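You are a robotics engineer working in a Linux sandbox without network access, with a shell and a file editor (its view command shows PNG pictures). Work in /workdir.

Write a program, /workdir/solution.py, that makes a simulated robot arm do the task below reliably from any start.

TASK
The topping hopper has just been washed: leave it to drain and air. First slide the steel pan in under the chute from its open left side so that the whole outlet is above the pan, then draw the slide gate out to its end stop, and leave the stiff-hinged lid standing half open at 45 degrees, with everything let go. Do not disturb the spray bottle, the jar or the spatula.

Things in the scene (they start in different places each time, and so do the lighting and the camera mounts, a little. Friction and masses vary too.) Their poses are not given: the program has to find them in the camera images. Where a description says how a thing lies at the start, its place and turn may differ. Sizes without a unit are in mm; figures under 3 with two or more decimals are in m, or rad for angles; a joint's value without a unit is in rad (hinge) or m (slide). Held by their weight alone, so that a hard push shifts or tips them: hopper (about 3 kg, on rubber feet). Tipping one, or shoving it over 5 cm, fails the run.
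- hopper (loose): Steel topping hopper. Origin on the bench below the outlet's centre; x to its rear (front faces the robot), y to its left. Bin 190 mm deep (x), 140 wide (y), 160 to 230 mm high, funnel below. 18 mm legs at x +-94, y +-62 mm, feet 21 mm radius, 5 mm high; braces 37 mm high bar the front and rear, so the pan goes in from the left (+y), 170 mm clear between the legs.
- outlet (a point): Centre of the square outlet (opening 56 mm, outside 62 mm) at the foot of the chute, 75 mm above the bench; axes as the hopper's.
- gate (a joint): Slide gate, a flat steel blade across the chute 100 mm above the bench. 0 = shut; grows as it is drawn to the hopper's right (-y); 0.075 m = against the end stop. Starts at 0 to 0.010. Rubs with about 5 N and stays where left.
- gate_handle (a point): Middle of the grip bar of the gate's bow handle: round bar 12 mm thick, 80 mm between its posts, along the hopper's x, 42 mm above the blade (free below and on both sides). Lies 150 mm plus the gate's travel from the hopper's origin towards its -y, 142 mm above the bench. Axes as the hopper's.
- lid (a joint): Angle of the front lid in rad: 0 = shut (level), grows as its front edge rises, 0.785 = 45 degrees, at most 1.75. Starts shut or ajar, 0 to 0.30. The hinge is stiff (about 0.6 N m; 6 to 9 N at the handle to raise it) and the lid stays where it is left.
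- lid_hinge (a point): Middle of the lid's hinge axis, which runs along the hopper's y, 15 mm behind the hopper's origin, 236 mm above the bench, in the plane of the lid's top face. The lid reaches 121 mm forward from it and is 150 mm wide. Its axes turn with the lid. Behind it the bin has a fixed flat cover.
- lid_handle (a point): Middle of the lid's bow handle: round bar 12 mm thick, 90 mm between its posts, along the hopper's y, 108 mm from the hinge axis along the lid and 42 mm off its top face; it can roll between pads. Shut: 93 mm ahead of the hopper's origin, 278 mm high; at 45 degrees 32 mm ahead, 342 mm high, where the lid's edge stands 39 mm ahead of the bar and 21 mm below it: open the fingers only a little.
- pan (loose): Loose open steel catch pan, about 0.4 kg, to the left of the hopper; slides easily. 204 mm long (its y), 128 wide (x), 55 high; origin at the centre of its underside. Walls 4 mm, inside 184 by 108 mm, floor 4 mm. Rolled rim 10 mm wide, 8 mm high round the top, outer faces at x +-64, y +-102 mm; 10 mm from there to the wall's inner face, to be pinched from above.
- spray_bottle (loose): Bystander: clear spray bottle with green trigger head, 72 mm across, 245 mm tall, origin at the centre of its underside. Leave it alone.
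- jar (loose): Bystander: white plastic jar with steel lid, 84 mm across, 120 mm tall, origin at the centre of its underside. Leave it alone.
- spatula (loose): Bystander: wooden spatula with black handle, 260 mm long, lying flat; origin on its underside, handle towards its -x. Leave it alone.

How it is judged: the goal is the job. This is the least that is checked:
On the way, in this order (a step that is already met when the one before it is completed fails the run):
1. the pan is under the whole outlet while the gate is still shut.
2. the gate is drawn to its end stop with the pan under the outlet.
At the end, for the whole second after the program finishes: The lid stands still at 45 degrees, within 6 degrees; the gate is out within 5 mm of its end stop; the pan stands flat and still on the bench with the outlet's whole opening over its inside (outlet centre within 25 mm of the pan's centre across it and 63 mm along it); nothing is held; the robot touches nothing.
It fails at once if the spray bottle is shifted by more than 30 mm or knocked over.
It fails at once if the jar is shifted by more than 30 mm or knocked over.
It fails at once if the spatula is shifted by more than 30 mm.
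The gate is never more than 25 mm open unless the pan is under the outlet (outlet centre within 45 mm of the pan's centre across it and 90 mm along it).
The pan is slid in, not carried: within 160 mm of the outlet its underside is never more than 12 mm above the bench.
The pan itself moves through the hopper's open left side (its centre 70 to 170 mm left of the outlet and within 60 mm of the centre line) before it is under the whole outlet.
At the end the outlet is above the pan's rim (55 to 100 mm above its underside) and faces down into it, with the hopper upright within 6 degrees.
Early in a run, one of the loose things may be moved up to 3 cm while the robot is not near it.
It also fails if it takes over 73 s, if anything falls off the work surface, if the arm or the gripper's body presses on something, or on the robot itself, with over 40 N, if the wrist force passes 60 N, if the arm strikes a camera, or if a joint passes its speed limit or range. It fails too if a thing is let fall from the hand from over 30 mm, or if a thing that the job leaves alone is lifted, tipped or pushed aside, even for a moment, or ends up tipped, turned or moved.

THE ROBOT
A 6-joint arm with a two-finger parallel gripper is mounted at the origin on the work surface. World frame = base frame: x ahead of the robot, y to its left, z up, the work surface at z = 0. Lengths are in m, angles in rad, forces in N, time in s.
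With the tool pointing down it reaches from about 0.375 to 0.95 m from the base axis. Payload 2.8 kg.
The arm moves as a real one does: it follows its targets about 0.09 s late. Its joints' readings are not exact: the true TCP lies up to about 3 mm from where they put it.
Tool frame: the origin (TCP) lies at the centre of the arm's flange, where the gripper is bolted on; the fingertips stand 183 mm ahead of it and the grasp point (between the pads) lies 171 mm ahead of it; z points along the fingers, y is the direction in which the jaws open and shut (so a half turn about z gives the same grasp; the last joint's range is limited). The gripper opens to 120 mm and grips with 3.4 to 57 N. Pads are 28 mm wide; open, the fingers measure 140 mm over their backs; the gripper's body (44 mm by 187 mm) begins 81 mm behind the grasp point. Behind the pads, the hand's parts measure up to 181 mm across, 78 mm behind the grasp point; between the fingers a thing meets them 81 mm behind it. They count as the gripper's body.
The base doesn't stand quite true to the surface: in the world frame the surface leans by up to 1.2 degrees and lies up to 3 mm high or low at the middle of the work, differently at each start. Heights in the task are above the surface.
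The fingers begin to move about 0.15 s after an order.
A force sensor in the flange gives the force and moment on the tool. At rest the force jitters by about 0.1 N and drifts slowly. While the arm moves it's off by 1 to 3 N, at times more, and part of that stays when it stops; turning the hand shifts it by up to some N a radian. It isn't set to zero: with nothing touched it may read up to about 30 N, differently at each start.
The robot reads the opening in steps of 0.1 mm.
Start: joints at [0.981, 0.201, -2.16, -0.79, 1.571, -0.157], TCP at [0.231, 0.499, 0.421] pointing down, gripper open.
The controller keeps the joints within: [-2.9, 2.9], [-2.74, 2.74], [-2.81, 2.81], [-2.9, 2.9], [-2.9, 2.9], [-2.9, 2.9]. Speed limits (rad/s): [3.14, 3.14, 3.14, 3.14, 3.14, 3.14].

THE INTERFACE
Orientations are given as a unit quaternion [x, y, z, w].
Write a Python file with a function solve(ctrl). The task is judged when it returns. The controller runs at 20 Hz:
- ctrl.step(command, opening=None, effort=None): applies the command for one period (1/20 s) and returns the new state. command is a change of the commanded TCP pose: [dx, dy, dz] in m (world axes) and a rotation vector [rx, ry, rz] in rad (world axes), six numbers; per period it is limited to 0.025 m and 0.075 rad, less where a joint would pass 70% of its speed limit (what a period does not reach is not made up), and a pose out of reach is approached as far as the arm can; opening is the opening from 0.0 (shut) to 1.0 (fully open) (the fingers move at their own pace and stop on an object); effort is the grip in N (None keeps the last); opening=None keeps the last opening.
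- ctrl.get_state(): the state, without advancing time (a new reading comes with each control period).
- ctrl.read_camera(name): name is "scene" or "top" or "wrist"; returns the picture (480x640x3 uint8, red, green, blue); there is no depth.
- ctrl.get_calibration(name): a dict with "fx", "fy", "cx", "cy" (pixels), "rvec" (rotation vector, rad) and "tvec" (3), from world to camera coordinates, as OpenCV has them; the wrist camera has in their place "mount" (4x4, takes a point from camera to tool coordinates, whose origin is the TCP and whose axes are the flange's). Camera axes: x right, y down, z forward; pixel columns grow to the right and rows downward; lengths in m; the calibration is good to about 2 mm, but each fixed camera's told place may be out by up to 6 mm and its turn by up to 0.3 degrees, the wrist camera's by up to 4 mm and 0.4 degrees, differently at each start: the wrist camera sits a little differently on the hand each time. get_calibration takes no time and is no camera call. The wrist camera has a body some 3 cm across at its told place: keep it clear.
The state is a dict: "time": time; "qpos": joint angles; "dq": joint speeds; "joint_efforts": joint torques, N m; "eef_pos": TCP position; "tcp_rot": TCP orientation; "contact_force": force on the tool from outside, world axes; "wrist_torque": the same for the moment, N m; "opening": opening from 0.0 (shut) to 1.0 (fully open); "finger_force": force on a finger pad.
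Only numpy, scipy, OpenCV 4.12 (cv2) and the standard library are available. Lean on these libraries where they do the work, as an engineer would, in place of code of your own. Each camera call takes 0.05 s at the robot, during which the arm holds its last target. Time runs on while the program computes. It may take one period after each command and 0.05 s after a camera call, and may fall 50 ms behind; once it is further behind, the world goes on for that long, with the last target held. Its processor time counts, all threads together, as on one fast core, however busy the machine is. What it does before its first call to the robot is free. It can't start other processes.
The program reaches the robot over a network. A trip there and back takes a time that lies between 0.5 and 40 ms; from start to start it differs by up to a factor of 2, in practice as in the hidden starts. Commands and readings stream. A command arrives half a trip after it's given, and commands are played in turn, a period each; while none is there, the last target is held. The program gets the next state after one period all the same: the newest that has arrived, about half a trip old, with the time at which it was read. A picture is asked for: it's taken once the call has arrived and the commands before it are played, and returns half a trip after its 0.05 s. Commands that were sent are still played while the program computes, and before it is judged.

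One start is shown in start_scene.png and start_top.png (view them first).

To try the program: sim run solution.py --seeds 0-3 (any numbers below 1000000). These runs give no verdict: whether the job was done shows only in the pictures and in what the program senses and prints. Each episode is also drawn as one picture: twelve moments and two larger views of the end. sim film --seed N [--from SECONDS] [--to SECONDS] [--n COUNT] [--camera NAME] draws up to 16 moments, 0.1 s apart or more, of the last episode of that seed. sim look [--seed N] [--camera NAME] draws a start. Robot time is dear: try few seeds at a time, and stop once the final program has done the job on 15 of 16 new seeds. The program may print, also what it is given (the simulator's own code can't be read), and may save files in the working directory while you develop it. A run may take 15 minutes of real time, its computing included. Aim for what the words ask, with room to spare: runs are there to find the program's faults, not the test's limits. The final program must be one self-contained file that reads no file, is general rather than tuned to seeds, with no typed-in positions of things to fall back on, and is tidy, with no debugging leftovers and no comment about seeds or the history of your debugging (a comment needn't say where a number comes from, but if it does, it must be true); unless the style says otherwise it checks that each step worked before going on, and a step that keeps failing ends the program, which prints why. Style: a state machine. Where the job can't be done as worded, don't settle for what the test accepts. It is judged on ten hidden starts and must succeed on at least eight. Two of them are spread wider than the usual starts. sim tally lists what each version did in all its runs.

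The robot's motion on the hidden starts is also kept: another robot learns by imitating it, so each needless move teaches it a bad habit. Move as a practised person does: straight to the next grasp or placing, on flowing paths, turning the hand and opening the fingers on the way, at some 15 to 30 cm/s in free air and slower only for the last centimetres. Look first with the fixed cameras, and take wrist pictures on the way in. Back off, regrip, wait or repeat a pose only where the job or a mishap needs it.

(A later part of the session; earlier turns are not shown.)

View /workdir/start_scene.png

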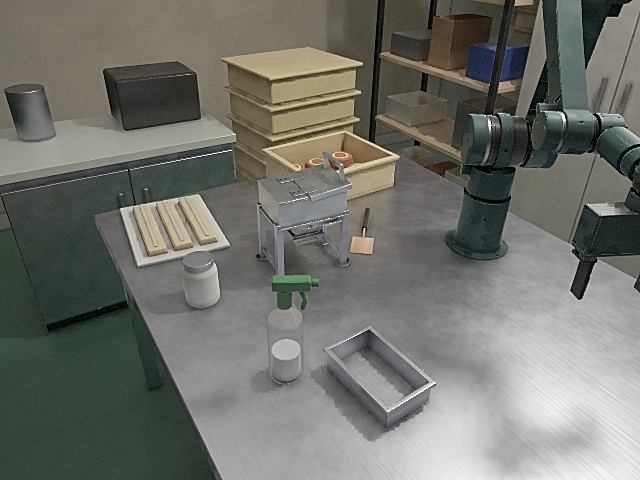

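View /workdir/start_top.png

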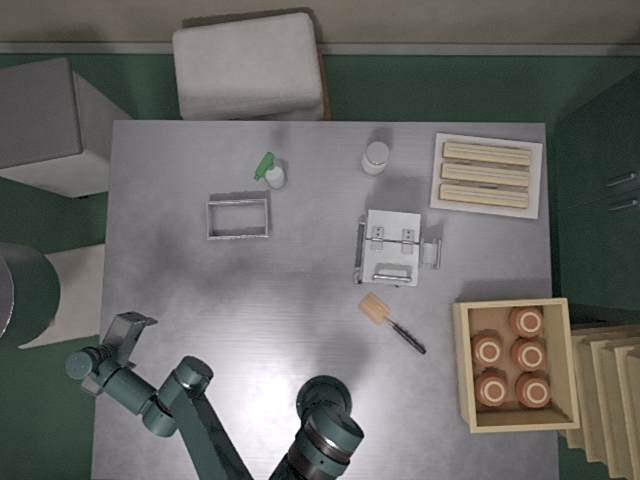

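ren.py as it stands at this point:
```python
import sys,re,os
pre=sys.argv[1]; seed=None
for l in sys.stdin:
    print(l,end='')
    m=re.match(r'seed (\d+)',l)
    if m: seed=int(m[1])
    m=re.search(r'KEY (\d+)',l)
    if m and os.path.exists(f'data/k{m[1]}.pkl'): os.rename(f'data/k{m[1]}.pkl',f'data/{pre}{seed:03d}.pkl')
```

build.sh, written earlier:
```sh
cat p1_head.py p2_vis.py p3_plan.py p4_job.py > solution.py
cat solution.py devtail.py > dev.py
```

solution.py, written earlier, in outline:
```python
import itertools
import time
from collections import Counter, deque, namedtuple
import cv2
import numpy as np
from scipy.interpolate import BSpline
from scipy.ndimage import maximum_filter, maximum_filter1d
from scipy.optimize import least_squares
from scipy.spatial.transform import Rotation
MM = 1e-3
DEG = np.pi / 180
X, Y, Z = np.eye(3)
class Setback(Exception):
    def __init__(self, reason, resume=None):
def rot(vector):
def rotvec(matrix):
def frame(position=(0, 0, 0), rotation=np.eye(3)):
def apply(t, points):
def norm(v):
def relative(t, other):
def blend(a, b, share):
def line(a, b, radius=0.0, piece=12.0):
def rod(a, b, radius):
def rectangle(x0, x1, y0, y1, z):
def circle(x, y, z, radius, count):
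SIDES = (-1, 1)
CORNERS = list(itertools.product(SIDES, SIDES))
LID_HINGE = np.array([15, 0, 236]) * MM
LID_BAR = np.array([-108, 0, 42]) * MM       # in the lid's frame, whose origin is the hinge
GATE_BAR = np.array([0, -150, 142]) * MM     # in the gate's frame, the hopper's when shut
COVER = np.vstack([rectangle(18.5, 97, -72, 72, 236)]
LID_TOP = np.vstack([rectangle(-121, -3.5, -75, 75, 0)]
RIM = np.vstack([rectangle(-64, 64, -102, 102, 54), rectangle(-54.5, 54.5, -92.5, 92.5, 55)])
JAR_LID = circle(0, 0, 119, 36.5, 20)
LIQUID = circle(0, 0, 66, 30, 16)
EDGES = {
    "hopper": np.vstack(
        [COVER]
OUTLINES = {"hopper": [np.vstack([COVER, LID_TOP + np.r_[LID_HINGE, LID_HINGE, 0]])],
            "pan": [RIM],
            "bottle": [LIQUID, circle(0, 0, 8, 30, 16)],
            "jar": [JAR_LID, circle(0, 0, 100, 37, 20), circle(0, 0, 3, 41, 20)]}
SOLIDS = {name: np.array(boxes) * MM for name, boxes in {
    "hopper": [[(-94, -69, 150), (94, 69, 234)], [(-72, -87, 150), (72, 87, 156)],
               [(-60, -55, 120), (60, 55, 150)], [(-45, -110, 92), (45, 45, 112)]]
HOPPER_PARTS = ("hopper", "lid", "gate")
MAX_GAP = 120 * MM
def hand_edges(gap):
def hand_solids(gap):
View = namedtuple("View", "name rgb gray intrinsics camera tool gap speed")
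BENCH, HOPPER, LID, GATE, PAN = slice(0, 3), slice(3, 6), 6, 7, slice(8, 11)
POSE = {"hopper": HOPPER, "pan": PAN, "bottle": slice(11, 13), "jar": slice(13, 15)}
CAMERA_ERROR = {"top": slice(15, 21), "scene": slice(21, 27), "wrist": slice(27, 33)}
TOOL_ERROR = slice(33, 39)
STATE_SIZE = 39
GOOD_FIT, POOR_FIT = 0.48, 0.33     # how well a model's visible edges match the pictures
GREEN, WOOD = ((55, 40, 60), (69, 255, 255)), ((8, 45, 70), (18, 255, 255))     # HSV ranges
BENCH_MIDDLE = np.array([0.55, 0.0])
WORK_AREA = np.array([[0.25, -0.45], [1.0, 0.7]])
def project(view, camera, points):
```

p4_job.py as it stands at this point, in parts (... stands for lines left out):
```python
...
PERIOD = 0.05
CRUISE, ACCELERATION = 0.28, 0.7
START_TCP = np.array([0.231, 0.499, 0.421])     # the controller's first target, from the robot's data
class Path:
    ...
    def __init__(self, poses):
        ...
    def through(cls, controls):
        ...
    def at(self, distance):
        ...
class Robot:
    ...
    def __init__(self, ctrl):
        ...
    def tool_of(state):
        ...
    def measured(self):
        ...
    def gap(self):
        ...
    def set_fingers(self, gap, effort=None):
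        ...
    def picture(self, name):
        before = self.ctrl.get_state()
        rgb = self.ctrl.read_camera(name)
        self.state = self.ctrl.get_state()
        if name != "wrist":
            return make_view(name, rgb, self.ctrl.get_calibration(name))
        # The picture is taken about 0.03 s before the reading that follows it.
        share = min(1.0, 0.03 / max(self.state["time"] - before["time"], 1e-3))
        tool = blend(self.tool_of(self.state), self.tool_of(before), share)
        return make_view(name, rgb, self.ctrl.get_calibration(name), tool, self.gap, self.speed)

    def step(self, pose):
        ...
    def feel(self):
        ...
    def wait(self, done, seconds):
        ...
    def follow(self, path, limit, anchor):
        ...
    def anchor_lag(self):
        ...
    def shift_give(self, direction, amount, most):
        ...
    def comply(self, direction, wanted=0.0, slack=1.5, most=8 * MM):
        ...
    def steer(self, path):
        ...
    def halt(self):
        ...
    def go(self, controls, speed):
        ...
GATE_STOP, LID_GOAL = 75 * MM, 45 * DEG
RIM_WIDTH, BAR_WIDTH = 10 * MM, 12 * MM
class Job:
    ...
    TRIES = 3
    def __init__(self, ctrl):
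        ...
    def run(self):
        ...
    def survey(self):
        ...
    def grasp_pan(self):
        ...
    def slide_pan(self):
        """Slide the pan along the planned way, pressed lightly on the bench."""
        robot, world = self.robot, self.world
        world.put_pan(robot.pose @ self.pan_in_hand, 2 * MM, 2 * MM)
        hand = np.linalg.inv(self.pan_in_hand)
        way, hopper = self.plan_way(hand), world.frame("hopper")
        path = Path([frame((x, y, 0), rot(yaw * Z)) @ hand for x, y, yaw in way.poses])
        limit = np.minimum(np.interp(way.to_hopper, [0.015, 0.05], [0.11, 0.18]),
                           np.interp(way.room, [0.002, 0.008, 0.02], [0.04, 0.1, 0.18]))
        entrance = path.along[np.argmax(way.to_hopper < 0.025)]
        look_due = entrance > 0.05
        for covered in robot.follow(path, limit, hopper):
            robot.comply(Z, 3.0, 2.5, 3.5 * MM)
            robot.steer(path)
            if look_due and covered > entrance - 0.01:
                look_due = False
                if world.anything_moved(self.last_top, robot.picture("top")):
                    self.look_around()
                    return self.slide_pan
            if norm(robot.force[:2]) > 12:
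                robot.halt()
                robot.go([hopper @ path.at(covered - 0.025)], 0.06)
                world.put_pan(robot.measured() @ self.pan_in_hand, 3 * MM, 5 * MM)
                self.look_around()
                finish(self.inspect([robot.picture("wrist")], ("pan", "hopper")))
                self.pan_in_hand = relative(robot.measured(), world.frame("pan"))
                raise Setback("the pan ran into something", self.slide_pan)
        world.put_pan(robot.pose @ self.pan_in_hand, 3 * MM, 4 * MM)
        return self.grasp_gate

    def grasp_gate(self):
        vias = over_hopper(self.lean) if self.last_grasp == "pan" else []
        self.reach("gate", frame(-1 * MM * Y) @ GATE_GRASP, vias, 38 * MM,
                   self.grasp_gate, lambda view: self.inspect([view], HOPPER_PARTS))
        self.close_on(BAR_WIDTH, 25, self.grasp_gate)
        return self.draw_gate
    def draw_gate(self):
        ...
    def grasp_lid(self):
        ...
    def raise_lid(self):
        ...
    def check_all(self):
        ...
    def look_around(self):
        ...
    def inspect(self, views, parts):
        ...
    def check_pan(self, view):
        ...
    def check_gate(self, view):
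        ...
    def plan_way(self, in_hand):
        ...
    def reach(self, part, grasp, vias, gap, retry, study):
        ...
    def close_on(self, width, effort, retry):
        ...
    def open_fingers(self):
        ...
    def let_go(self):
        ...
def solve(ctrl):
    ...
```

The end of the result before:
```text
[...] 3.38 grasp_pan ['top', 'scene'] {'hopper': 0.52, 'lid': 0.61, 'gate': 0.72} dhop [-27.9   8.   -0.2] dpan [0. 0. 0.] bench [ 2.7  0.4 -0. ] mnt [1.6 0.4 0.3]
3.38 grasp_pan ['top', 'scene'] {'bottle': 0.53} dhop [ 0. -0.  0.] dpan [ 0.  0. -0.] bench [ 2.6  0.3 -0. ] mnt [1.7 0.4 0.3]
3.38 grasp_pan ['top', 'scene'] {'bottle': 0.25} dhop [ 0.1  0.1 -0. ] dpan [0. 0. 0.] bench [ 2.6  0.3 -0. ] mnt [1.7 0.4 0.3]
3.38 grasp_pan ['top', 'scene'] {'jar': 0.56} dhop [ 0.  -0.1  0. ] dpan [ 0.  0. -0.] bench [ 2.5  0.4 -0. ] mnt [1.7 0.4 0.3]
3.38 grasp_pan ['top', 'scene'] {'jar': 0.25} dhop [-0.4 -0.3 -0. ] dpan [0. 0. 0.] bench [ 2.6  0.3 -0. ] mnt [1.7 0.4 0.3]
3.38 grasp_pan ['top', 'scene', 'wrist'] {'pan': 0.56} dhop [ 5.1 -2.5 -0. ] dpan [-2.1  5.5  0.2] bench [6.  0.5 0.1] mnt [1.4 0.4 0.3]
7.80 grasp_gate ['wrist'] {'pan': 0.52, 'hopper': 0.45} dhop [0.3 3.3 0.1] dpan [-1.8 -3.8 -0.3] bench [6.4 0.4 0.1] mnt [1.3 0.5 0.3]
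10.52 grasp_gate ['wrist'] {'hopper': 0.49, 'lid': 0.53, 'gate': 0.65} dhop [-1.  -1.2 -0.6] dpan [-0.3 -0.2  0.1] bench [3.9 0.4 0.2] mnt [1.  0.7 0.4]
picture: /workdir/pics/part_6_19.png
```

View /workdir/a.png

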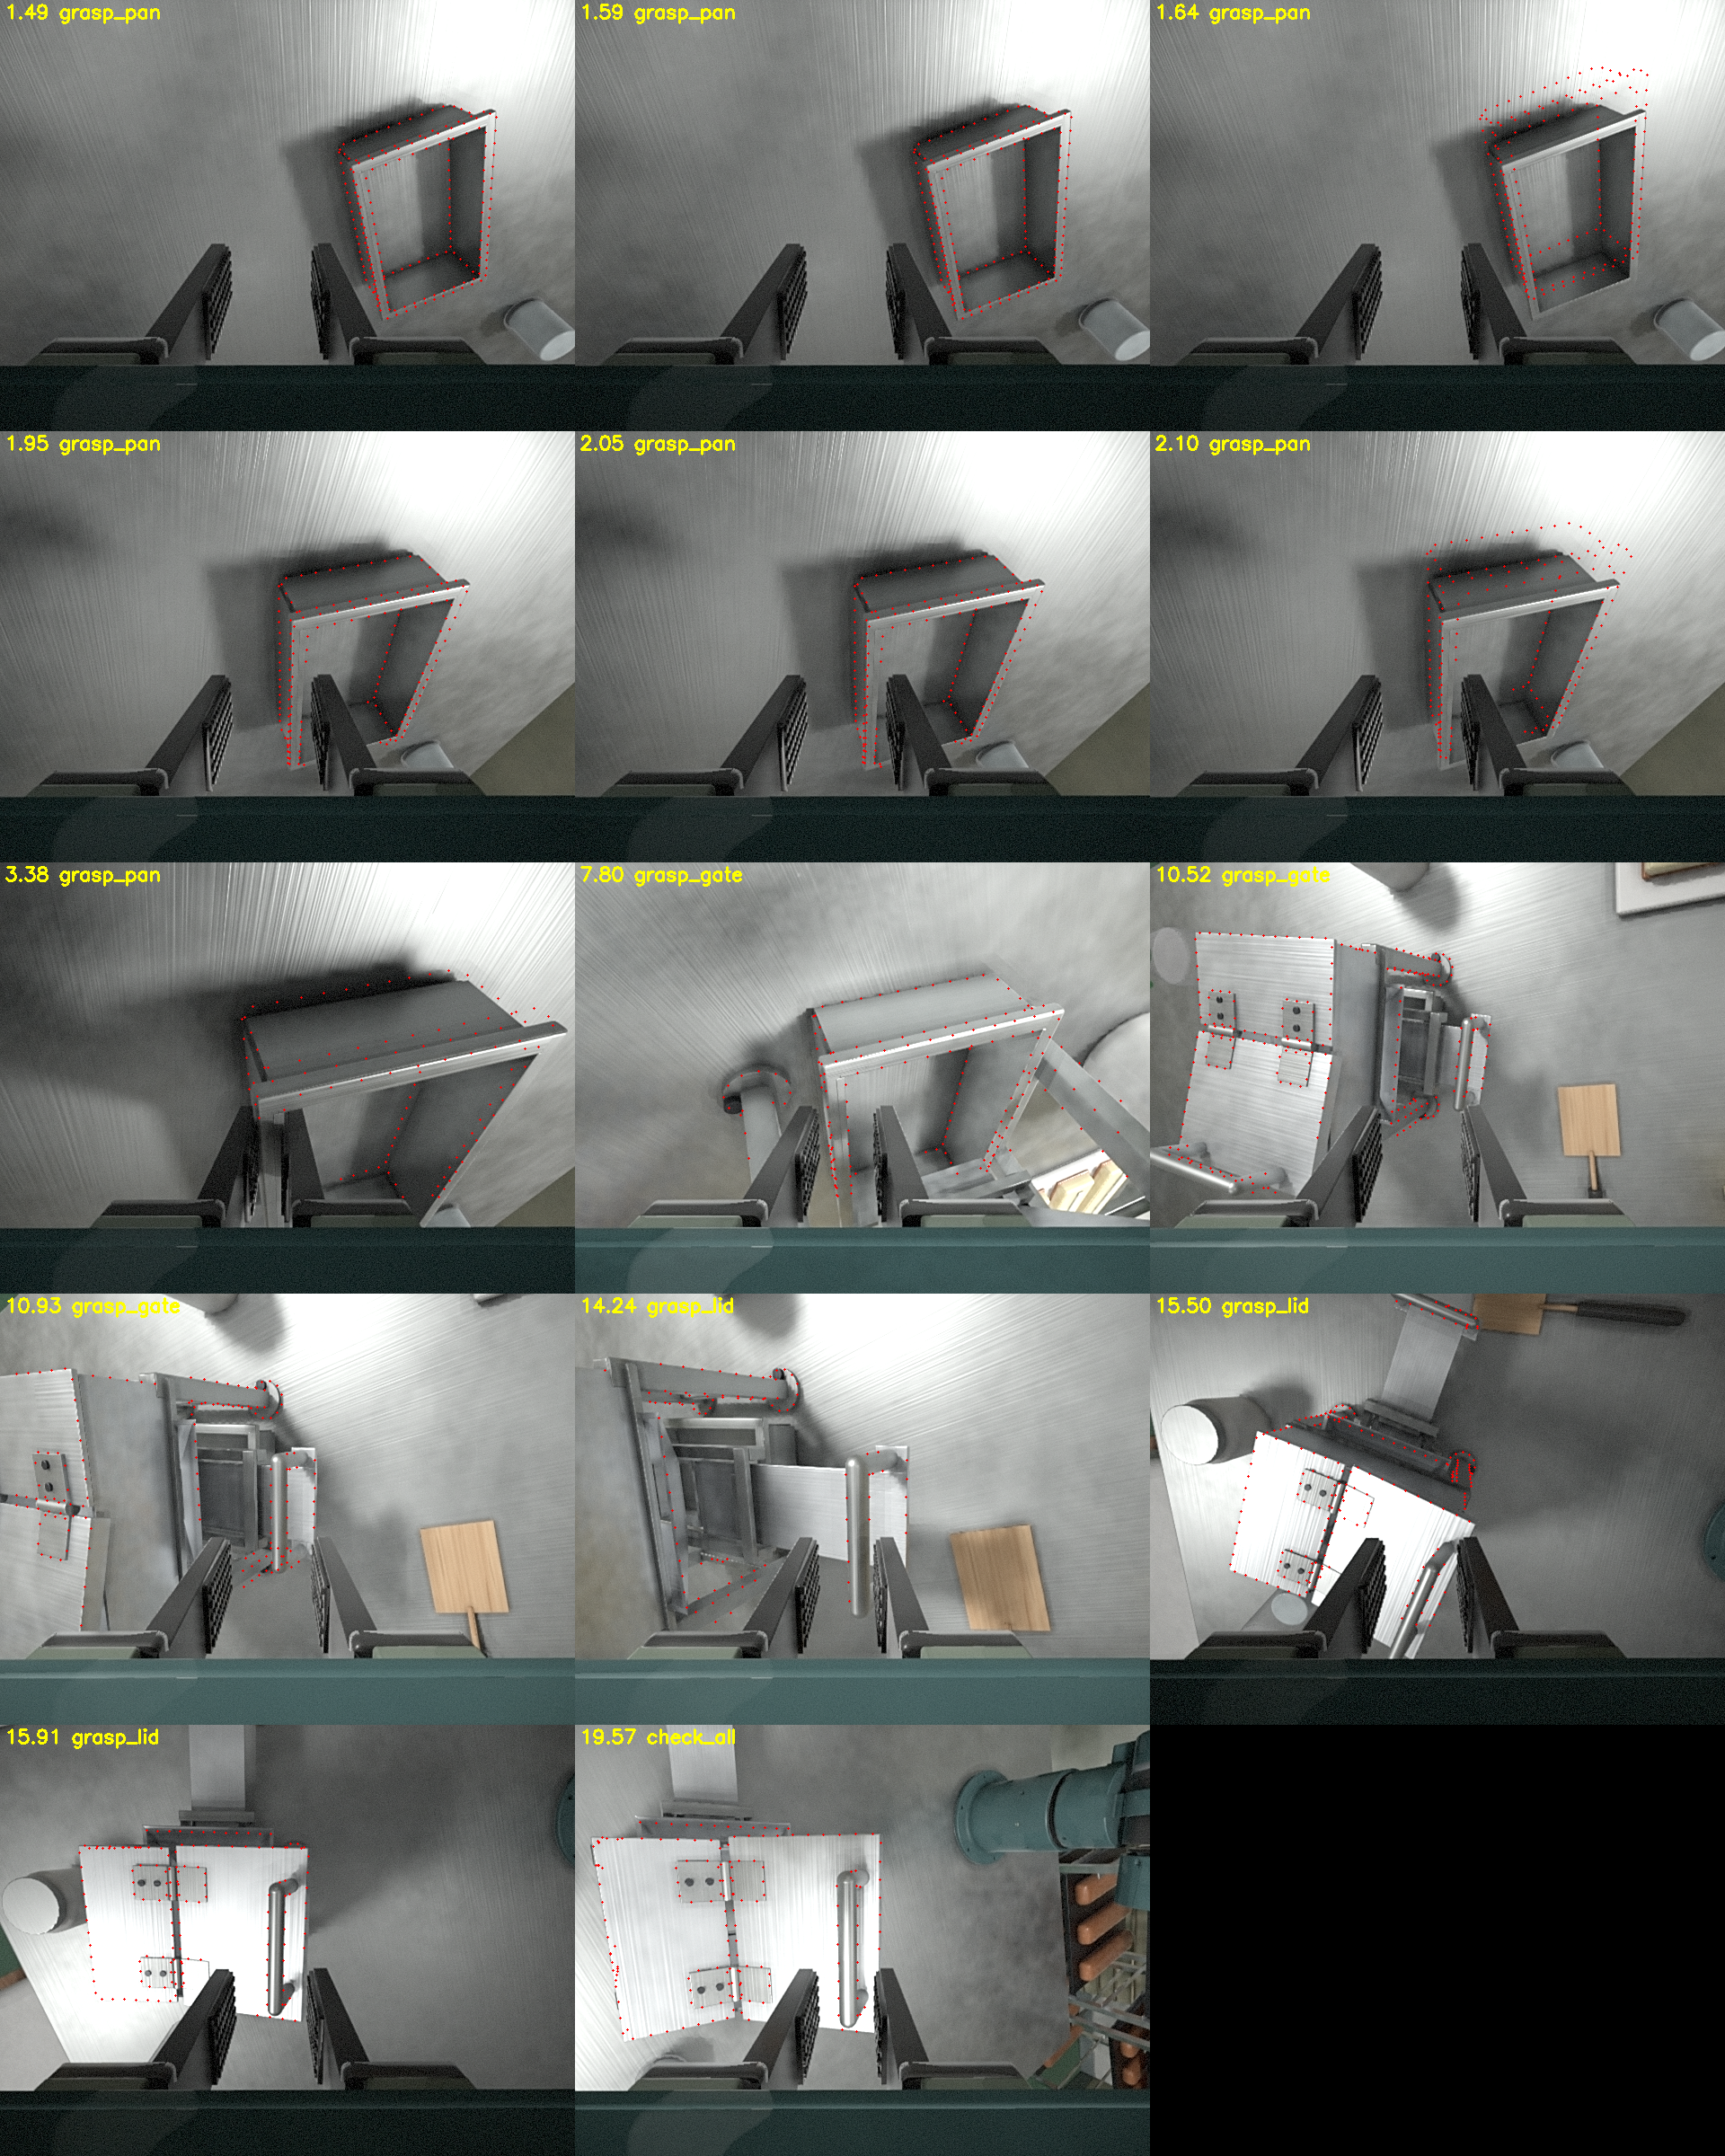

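```bash
cd /workdir; cat > ih.py <<'E'
import pickle,sys
from solution import *
np.set_printoptions(precision=1,suppress=True,linewidth=200)
T=[]
for s in map(int,sys.argv[1:]):
    log,pics,fits=pickle.load(open(f'data/r{s:03d}.pkl','rb'));seen={}
    for f in fits:
        if 'pan' in f['r'] and pics[f['views'][-1]][0]=='wrist': seen.setdefault(f['views'][-1],f)
    for k,(i,f) in enumerate(seen.items()):
        if k==0: continue
        v=View(*pics[i]);v=v._replace(gray=cv2.log(cv2.GaussianBlur(np.float32(cv2.cvtColor(v.rgb,7)),(0,0),.9)+20));res=[]
        for r in range(10):
            w=World();w.random=np.random.default_rng(r);w.x=f['x'].copy();w.cov*=0;w.placed={'pan'};BENCH_MIDDLE[:]=.55,0;z=w.frame('pan')[2,3];BENCH_MIDDLE[:]=w.x[8:10]
            w.set(BENCH,[z,w.x[1]+r*.6*DEG*(k==2),w.x[2]],[.004,.03,.03]);w.set(PAN,w.x[PAN].copy(),[.003,.003,.015])
            q=finish(w.fit([v],['pan']))['pan'];res.append((q,w))
        q,w=max(res,key=lambda a:a[0]);print(s,k,'%.2f'%q,'z,sx,sy',w.x[:3]*[1e3,57,57],'hand in pan',relative(w.frame('pan'),v.tool@frame(GRASP_POINT))[:3,3]*1e3,'gap %.1f'%(v.gap*1e3))
        if k==2:
            im=cv2.resize(cv2.convertScaleAbs(v.rgb[...,::-1],alpha=1.3),None,fx=2.4,fy=2.4,interpolation=cv2.INTER_CUBIC)
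            for q in project(v,w.part_to_camera(v,'pan',w.x),w.visible_edges(v,'pan')).mean(1): cv2.circle(im,tuple(np.rint(q*2.4+.7).astype(int)),2,(0,0,255),-1)
            T.append(im[250:1000,576:])
cv2.imwrite('a.png',np.vstack([np.hstack(T[:2]),np.hstack(T[2:4])]))
E
OPENBLAS_NUM_THREADS=1 python3 ih.py 0 2 7 19 14
```

View /workdir/a.png

```text
0 1 0.49 z,sx,sy [6.4 0.4 0.1] hand in pan [-61.7 110.1 126.2] gap 38.0
0 2 0.50 z,sx,sy [8.6 0.1 0.3] hand in pan [-60.2  56.8  42.8] gap 9.8
0 3 0.49 z,sx,sy [7.2 0.1 0.1] hand in pan [-64.5  76.8  75.2] gap 26.1
2 1 0.47 z,sx,sy [2.8 0.6 0.3] hand in pan [-89.4  90.  126.4] gap 38.0
2 2 0.51 z,sx,sy [6.2 0.9 0.7] hand in pan [-57.7  55.5  47.2] gap 10.7
2 3 0.53 z,sx,sy [4.4 0.2 0.1] hand in pan [-74.6  72.6  77. ] gap 26.1
7 1 0.53 z,sx,sy [4.5 0.8 0.8] hand in pan [-95.2 113.  122.4] gap 38.0
7 2 0.53 z,sx,sy [10.   1.5  1.3] hand in pan [-57.9  56.1  41.8] gap 10.4
7 3 0.52 z,sx,sy [7.9 0.9 1.1] hand in pan [-64.   79.3  79.2] gap 26.1
19 1 0.60 z,sx,sy [-0.2  0.5  0.6] hand in pan [-76.2 113.6 122.5] gap 38.0
19 2 0.49 z,sx,sy [3.8 2.1 1.1] hand in pan [-56.3  57.   45.8] gap 10.6
19 3 0.41 z,sx,sy [5.4 0.5 0.3] hand in pan [-71.8  71.5  80.1] gap 26.1
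14 1 0.63 z,sx,sy [-3.   0.8 -0.5] hand in pan [-67.3 119.  130.5] gap 38.0
14 2 0.54 z,sx,sy [ 1.   0.3 -0.7] hand in pan [-60.4  56.1  42.8] gap 9.8
14 3 0.53 z,sx,sy [ 4.4  0.7 -1. ] hand in pan [-59.   73.8  73.9] gap 26.1
```

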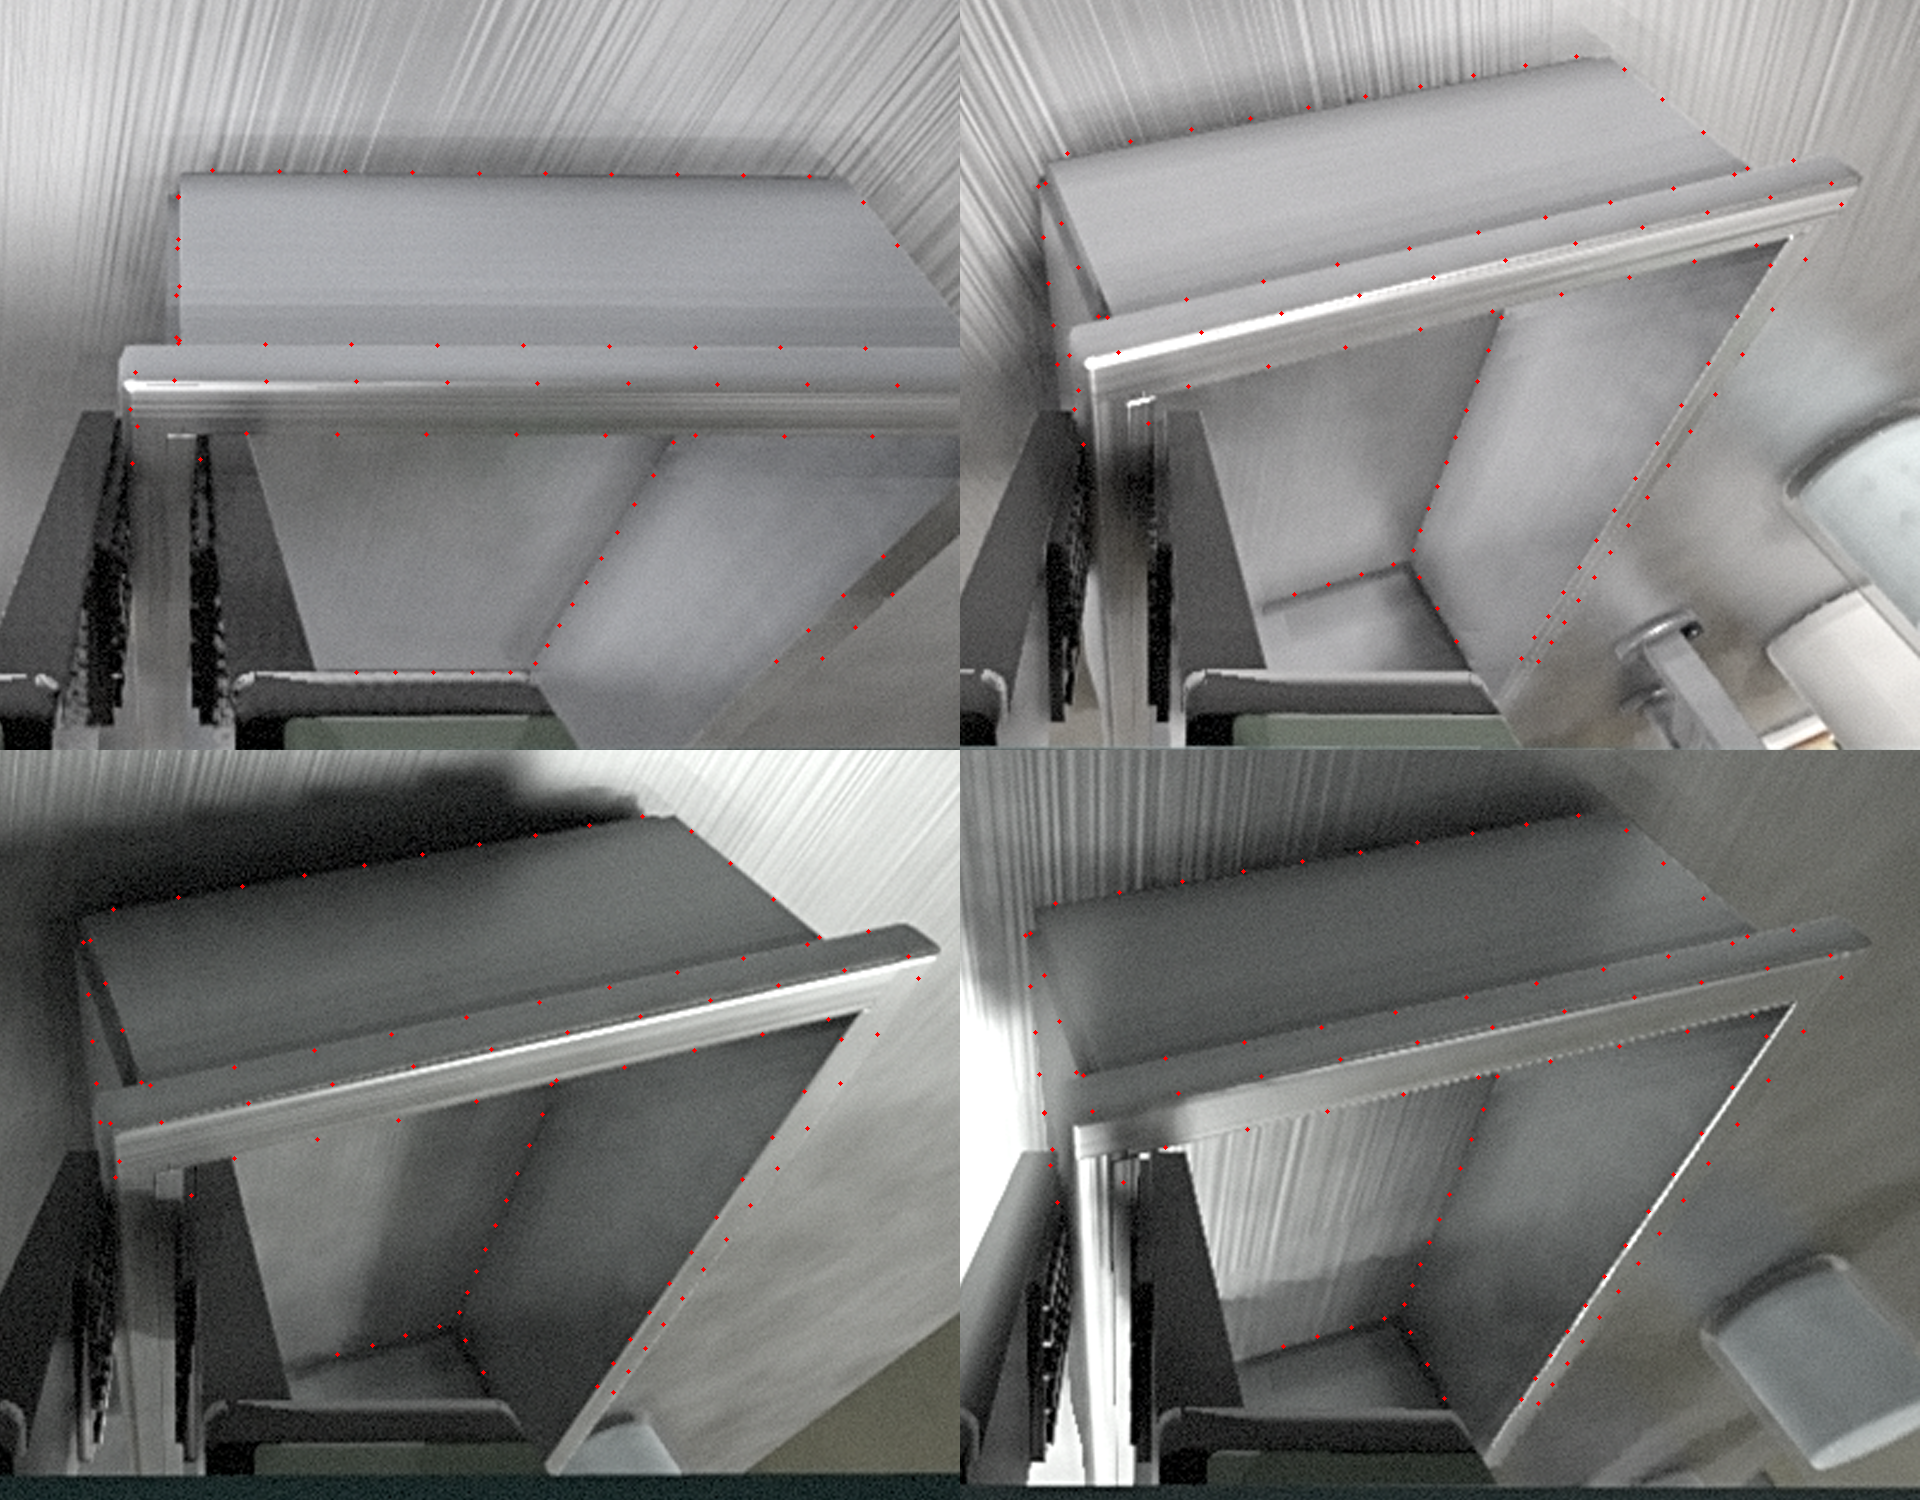

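```bash
cd /workdir; cat > tt.py <<'E'
import pickle,sys
from solution import *
np.set_printoptions(precision=1,suppress=True,linewidth=200)
for s in map(int,sys.argv[1:]):
    log,pics,fits=pickle.load(open(f'data/r{s:03d}.pkl','rb'));seen={};A=[];B=[]
    P=np.array([Robot.tool_of(l['st']) for l in log]);ts=np.array([l['st']['time'] for l in log])
    for f in fits:
        if 'lid' in f['r'] and pics[f['views'][-1]][0]=='wrist': seen.setdefault(f['views'][-1],f)
    for i,f in seen.items():
        v=View(*pics[i]);v=v._replace(gray=cv2.log(cv2.GaussianBlur(np.float32(cv2.cvtColor(v.rgb,7)),(0,0),.9)+20),speed=0)
        k=np.argmin(norm(P[:,:3,3]-v.tool[:3,3])+(ts>f['t'])+(ts<f['t']-.5));k=k-1 if ts[k]-ts[k-1]>.08 else k
        w=World();w.x=f['x'].copy();w.x[27:33]=fits[-1]['x'][27:33];w.cov*=0;w.placed=set(HOPPER_PARTS)
        w.loosen([0,3,4,5,6,7],[.004,.004,.004,.01,.02,.002]);finish(w.fit([v],HOPPER_PARTS))
        pt=apply(w.frame('hopper'),np.array([0,-.05,.2]))
        vel=(apply(P[k]@np.linalg.inv(P[k-1]),pt)-pt)/(ts[k]-ts[k-1])*(f['name']!='check_all')
        A.append(np.c_[np.eye(3),vel]);B.append(pt)
    x=np.linalg.lstsq(np.vstack(A),np.hstack(B),rcond=None)[0];print(s,'picture earlier than assumed by ms',round(x[3]*1e3,1),'res',((np.vstack(A)@x-np.hstack(B)).std()*1e3).round(1),'gaps',np.sort(np.diff(ts))[-12:-4]*1e3)
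E
OPENBLAS_NUM_THREADS=1 python3 tt.py 0 2 7 19 14
```

```text
0 picture earlier than assumed by ms 17.3 res 0.8 gaps [ 50.   50.  108.3 108.3 108.3 108.3 108.4 116.6]
2 picture earlier than assumed by ms 25.0 res 0.7 gaps [ 50.  108.3 108.3 108.3 108.3 108.4 108.4 116.6]
7 picture earlier than assumed by ms 14.4 res 0.9 gaps [ 50.   50.  108.3 108.3 108.3 108.4 116.6 116.6]
19 picture earlier than assumed by ms 19.1 res 1.0 gaps [ 50.   50.  108.3 108.3 108.3 108.3 108.3 108.4]
14 picture earlier than assumed by ms 20.7 res 1.0 gaps [ 50.  108.3 108.3 108.3 108.3 108.4 108.4 116.6]
```

```bash
cd /workdir; python3 - <<'E'
s=open('p4_job.py').read()
s=s.replace("about 0.03 s before","about a period before").replace("min(1.0, 0.03 /","min(1.0, PERIOD /")
s=s.replace("robot.comply(Z, 3.0, 2.5, 3.5 * MM)","robot.comply(Z, 3.0, 2.5, 6 * MM)")
s=s.replace("world.put_pan(robot.pose @ self.pan_in_hand, 3 * MM, 4 * MM)","world.put_pan(hopper @ path.poses[-1] @ self.pan_in_hand, 3 * MM, 4 * MM)")
s=s.replace("world.put_pan(robot.pose @ self.pan_in_hand, 2 * MM, 2 * MM)","world.put_pan(robot.pose @ self.pan_in_hand, 2 * MM, 2 * MM)")
open('p4_job.py','w').write(s)
E
sed -i 's/\[46, 50\]/[46, 51]/' p3_plan.py
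cat > sm.py <<'E'
import pickle,sys
from solution import *
np.set_printoptions(precision=1,suppress=True,linewidth=200)
for s in map(int,sys.argv[1:]):
    log,pics,fits=pickle.load(open(f'data/r{s:03d}.pkl','rb'));o=[]
    g=lambda n:np.array([l['force'] for l in log if l['name']==n]).reshape(-1,3)
    F=g('slide_pan')
    if not len(F): print(s,'no slide');continue
    print(s,'slide Fxy %.1f Fz %.1f..%.1f hang %.0f%%'%(norm(F[:,:2]).max(),F[:,2].min(),F[:,2].max(),100*(F[:,2]<-1.5).mean()),'|',' '.join('%s %.1f'%(n,norm(g(n)).max(initial=0)) for n in('grasp_pan','grasp_gate','draw_gate','grasp_lid','raise_lid')),'gate end pull',norm(g('draw_gate')[-8:,:2]).round(),'minfit %.2f'%min(max(f['r'].values()) for f in fits if f['name'] not in('survey','grasp_pan')))
E
sh build.sh; sim run dev.py --seeds 24-29 2>&1| python3 ren.py r | grep -v -e KEY -e printed -e drawn -e '0.00 survey' -e grasp_lid -e raise_lid; python3 sm.py 24 25 26 27 28 29
```

```text
seed 24: ran (22.09 s, 1.04 s of it while the program computed)
  peaks (forces smoothed over 0.04 s; joint_speed as a share of its limit): {'wrist_N': 22.19, 'joint_speed': 0.51}
       0.65 grasp_pan  hop [ 611.2 -169.1] -18.0 z0.3 lid 10.4 gate 6.0 pan [-142.4  328.5    1. ] by [ 27.9 300.4 119.  153.7] gap 120.0
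       4.24 slide_pan  hop [ 634.1 -177.1] -18.1 z1.9 lid 10.8 gate 6.2 pan [-165.9  321.3    1.1] by [  4.6 294.6  96.2 147.7] gap 10.7
       8.22 grasp_gate hop [ 634.1 -177.1] -18.1 z1.9 lid 10.8 gate 6.2 pan [-3.1 41.   7.1] by [  4.6 294.6  96.2 147.7] gap 10.7
      13.35 draw_gate  hop [ 636.9 -174.9] -17.2 z-2.6 lid 13.6 gate 7.6 pan [-8.5 43.1  6.8] by [  7.4 291.9  96.8 143.7] gap 11.4
      19.64 check_all  hop [ 636.1 -175.3] -17.1 z-3.3 lid 44.2 gate 75.0 pan [-7.8 43.6  6.7] by [  8.7 292.5  97.8 144.1] gap 11.3
    Done: pan -7 mm across and 44 mm along from the outlet, gate at 74.9 mm, lid at 47.0 degrees.
seed 25: ran (21.03 s, 0.72 s of it while the program computed)
  peaks (forces smoothed over 0.04 s; joint_speed as a share of its limit): {'wrist_N': 23.95, 'joint_speed': 0.42}
       0.54 grasp_pan  hop [ 512.2 -215.6] -0.4 z0.6 lid 2.0 gate 3.2 pan [-24.2 372.3  12.3] by [249.5 469.7 212.9 107.3] gap 120.0
       4.05 slide_pan  hop [ 516.3 -216. ] -0.4 z3.6 lid 1.8 gate 3.0 pan [-22.8 371.7  11.7] by [249.3 469.6 212.6 107.1] gap 9.8
       6.77 grasp_gate hop [ 516.3 -216. ] -0.4 z3.6 lid 1.8 gate 3.0 pan [ 0.8 24.5 -1.6] by [249.3 469.6 212.6 107.1] gap 9.8
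      11.85 draw_gate  hop [ 516.5 -214.6] -0.9 z2.7 lid 1.6 gate 2.1 pan [ 0.5 23.5 -1.3] by [245.4 470.1 211.6 107.4] gap 11.4
      18.58 check_all  hop [ 517.  -214.4] -0.6 z1.8 lid 44.3 gate 75.5 pan [ 0.1 23.3 -1.5] by [247.  468.8 211.6 106.2] gap 11.3
    Done: pan 0 mm across and 24 mm along from the outlet, gate at 75.6 mm, lid at 44.8 degrees.
seed 26: ran (20.48 s, 0.76 s of it while the program computed)
  peaks (forces smoothed over 0.04 s; joint_speed as a share of its limit): {'wrist_N': 25.86, 'joint_speed': 0.58}
       0.53 grasp_pan  hop [585.   -2.2] 11.1 z-3.0 lid 2.5 gate 5.0 pan [-11.8 293.2 -15.3] by [ 203.1  179.5  178.9 -171.7] gap 120.0
       3.79 slide_pan  hop [562.1  -7. ] 11.0 z-0.0 lid 2.1 gate 4.8 pan [ 15.3 285.4 -16.2] by [ 229.1  173.1  206.  -177.8] gap 10.7
       6.20 grasp_gate hop [562.1  -7. ] 11.0 z-0.0 lid 2.1 gate 4.8 pan [ 0.7 23.8 -1.4] by [ 229.1  173.1  206.  -177.8] gap 10.7
      11.38 draw_gate  hop [561.4  -4.9] 10.2 z-3.2 lid 2.0 gate 3.0 pan [-0.1 20.4 -0.5] by [ 226.9  174.3  208.6 -177. ] gap 11.4
      18.02 check_all  hop [560.5  -3.5] 10.4 z-3.1 lid 44.4 gate 74.7 pan [ 0.7 18.9 -0.6] by [ 228.3  171.9  208.7 -179.3] gap 11.3
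    Done: pan -0 mm across and 20 mm along from the outlet, gate at 75.4 mm, lid at 45.9 degrees.
seed 27: ran (21.97 s, 0.96 s of it while the program computed)
  peaks (forces smoothed over 0.04 s; joint_speed as a share of its limit): {'wrist_N': 15.0, 'joint_speed': 0.58}
       0.78 grasp_pan  hop [ 572.6 -230.1] 8.7 z-2.4 lid 3.7 gate 1.2 pan [ 41.5 486.6 -20.7] by [241.1 369.  190.2  94.3] gap 120.0
       4.13 slide_pan  hop [ 582.2 -250.9] 8.2 z0.8 lid 3.6 gate 0.9 pan [ 29.8 509.6 -20.5] by [229.9 394.3 181.3 119.1] gap 10.1
       7.80 grasp_gate hop [ 582.2 -250.9] 8.2 z0.8 lid 3.6 gate 0.9 pan [ 0.6 24.2 -1.5] by [229.9 394.3 181.3 119.1] gap 10.1
      12.93 draw_gate  hop [ 584.1 -243. ] 8.5 z1.0 lid 5.9 gate 8.6 pan [-5.4 14.1 -1.8] by [229.4 386.3 179.5 111.4] gap 11.4
      19.52 check_all  hop [ 584.1 -240.7] 8.8 z-0.5 lid 44.4 gate 76.8 pan [-5.8 11.9 -2.1] by [230.8 382.7 179.6 108.2] gap 11.3
    Done: pan -7 mm across and 13 mm along from the outlet, gate at 77.5 mm, lid at 44.6 degrees.
seed 28: ran (2.1 s, 0.62 s of it while the program computed)
  peaks (forces smoothed over 0.04 s; joint_speed as a share of its limit): {'wrist_N': 0.12, 'joint_speed': 0.0}
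    0.2 s, survey: the pan cannot reach the hopper's open side without disturbing something
    Stopped, the job is not done: the pan cannot reach the hopper's open side without disturbing something
seed 29: ran (21.59 s, 0.68 s of it while the program computed)
  peaks (forces smoothed over 0.04 s; joint_speed as a share of its limit): {'wrist_N': 24.61, 'joint_speed': 0.46}
       0.47 grasp_pan  hop [ 598.1 -194.5] -11.3 z4.2 lid 2.7 gate 3.5 pan [-187.8  444.4    6.4] by [ 32.9 452.3 274.   16.2] gap 120.0
       3.67 slide_pan  hop [ 624.  -199.1] -11.1 z6.9 lid 2.9 gate 3.3 pan [-203.1  444.3    6.1] by [  6.4 450.8 245.5  13.6] gap 10.7
       7.23 grasp_gate hop [ 624.  -199.1] -11.1 z6.9 lid 2.9 gate 3.3 pan [ 0.9 24.2 -1.6] by [  6.4 450.8 245.5  13.6] gap 10.7
      12.41 draw_gate  hop [ 623.4 -196.6] -11.1 z4.8 lid 1.0 gate 3.2 pan [ 1.  21.8 -1.1] by [  6.8 448.9 246.6  12. ] gap 11.4
      19.14 check_all  hop [ 623.6 -195.8] -11.2 z4.8 lid 44.1 gate 76.5 pan [ 0.9 20.9 -1. ] by [  6.1 447.9 246.5  11.5] gap 11.3
    Done: pan -0 mm across and 22 mm along from the outlet, gate at 76.5 mm, lid at 44.7 degrees.
6 run
24 slide Fxy 8.0 Fz -3.4..15.6 hang 15% | grasp_pan 4.4 grasp_gate 14.9 draw_gate 9.7 grasp_lid 11.1 raise_lid 11.1 gate end pull [ 6.  6.  6.  7.  7.  7.  8. 10.] minfit 0.51
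25 slide Fxy 5.2 Fz -1.5..8.8 hang 2% | grasp_pan 16.8 grasp_gate 6.6 draw_gate 16.4 grasp_lid 10.5 raise_lid 9.9 gate end pull [6. 5. 5. 5. 5. 5. 7. 9.] minfit 0.52
26 slide Fxy 4.6 Fz -3.4..6.7 hang 19% | grasp_pan 4.5 grasp_gate 10.5 draw_gate 17.7 grasp_lid 10.0 raise_lid 13.2 gate end pull [7. 7. 6. 6. 6. 6. 8. 9.] minfit 0.42
27 slide Fxy 4.4 Fz -2.4..9.6 hang 17% | grasp_pan 4.6 grasp_gate 6.6 draw_gate 15.6 grasp_lid 11.6 raise_lid 8.8 gate end pull [ 5.  5.  4.  5.  5.  8.  8. 10.] minfit 0.53
28 no slide
29 slide Fxy 4.5 Fz -3.7..14.6 hang 9% | grasp_pan 4.0 grasp_gate 11.8 draw_gate 11.3 grasp_lid 9.9 raise_lid 14.4 gate end pull [6. 5. 5. 6. 5. 5. 7. 9.] minfit 0.46
```

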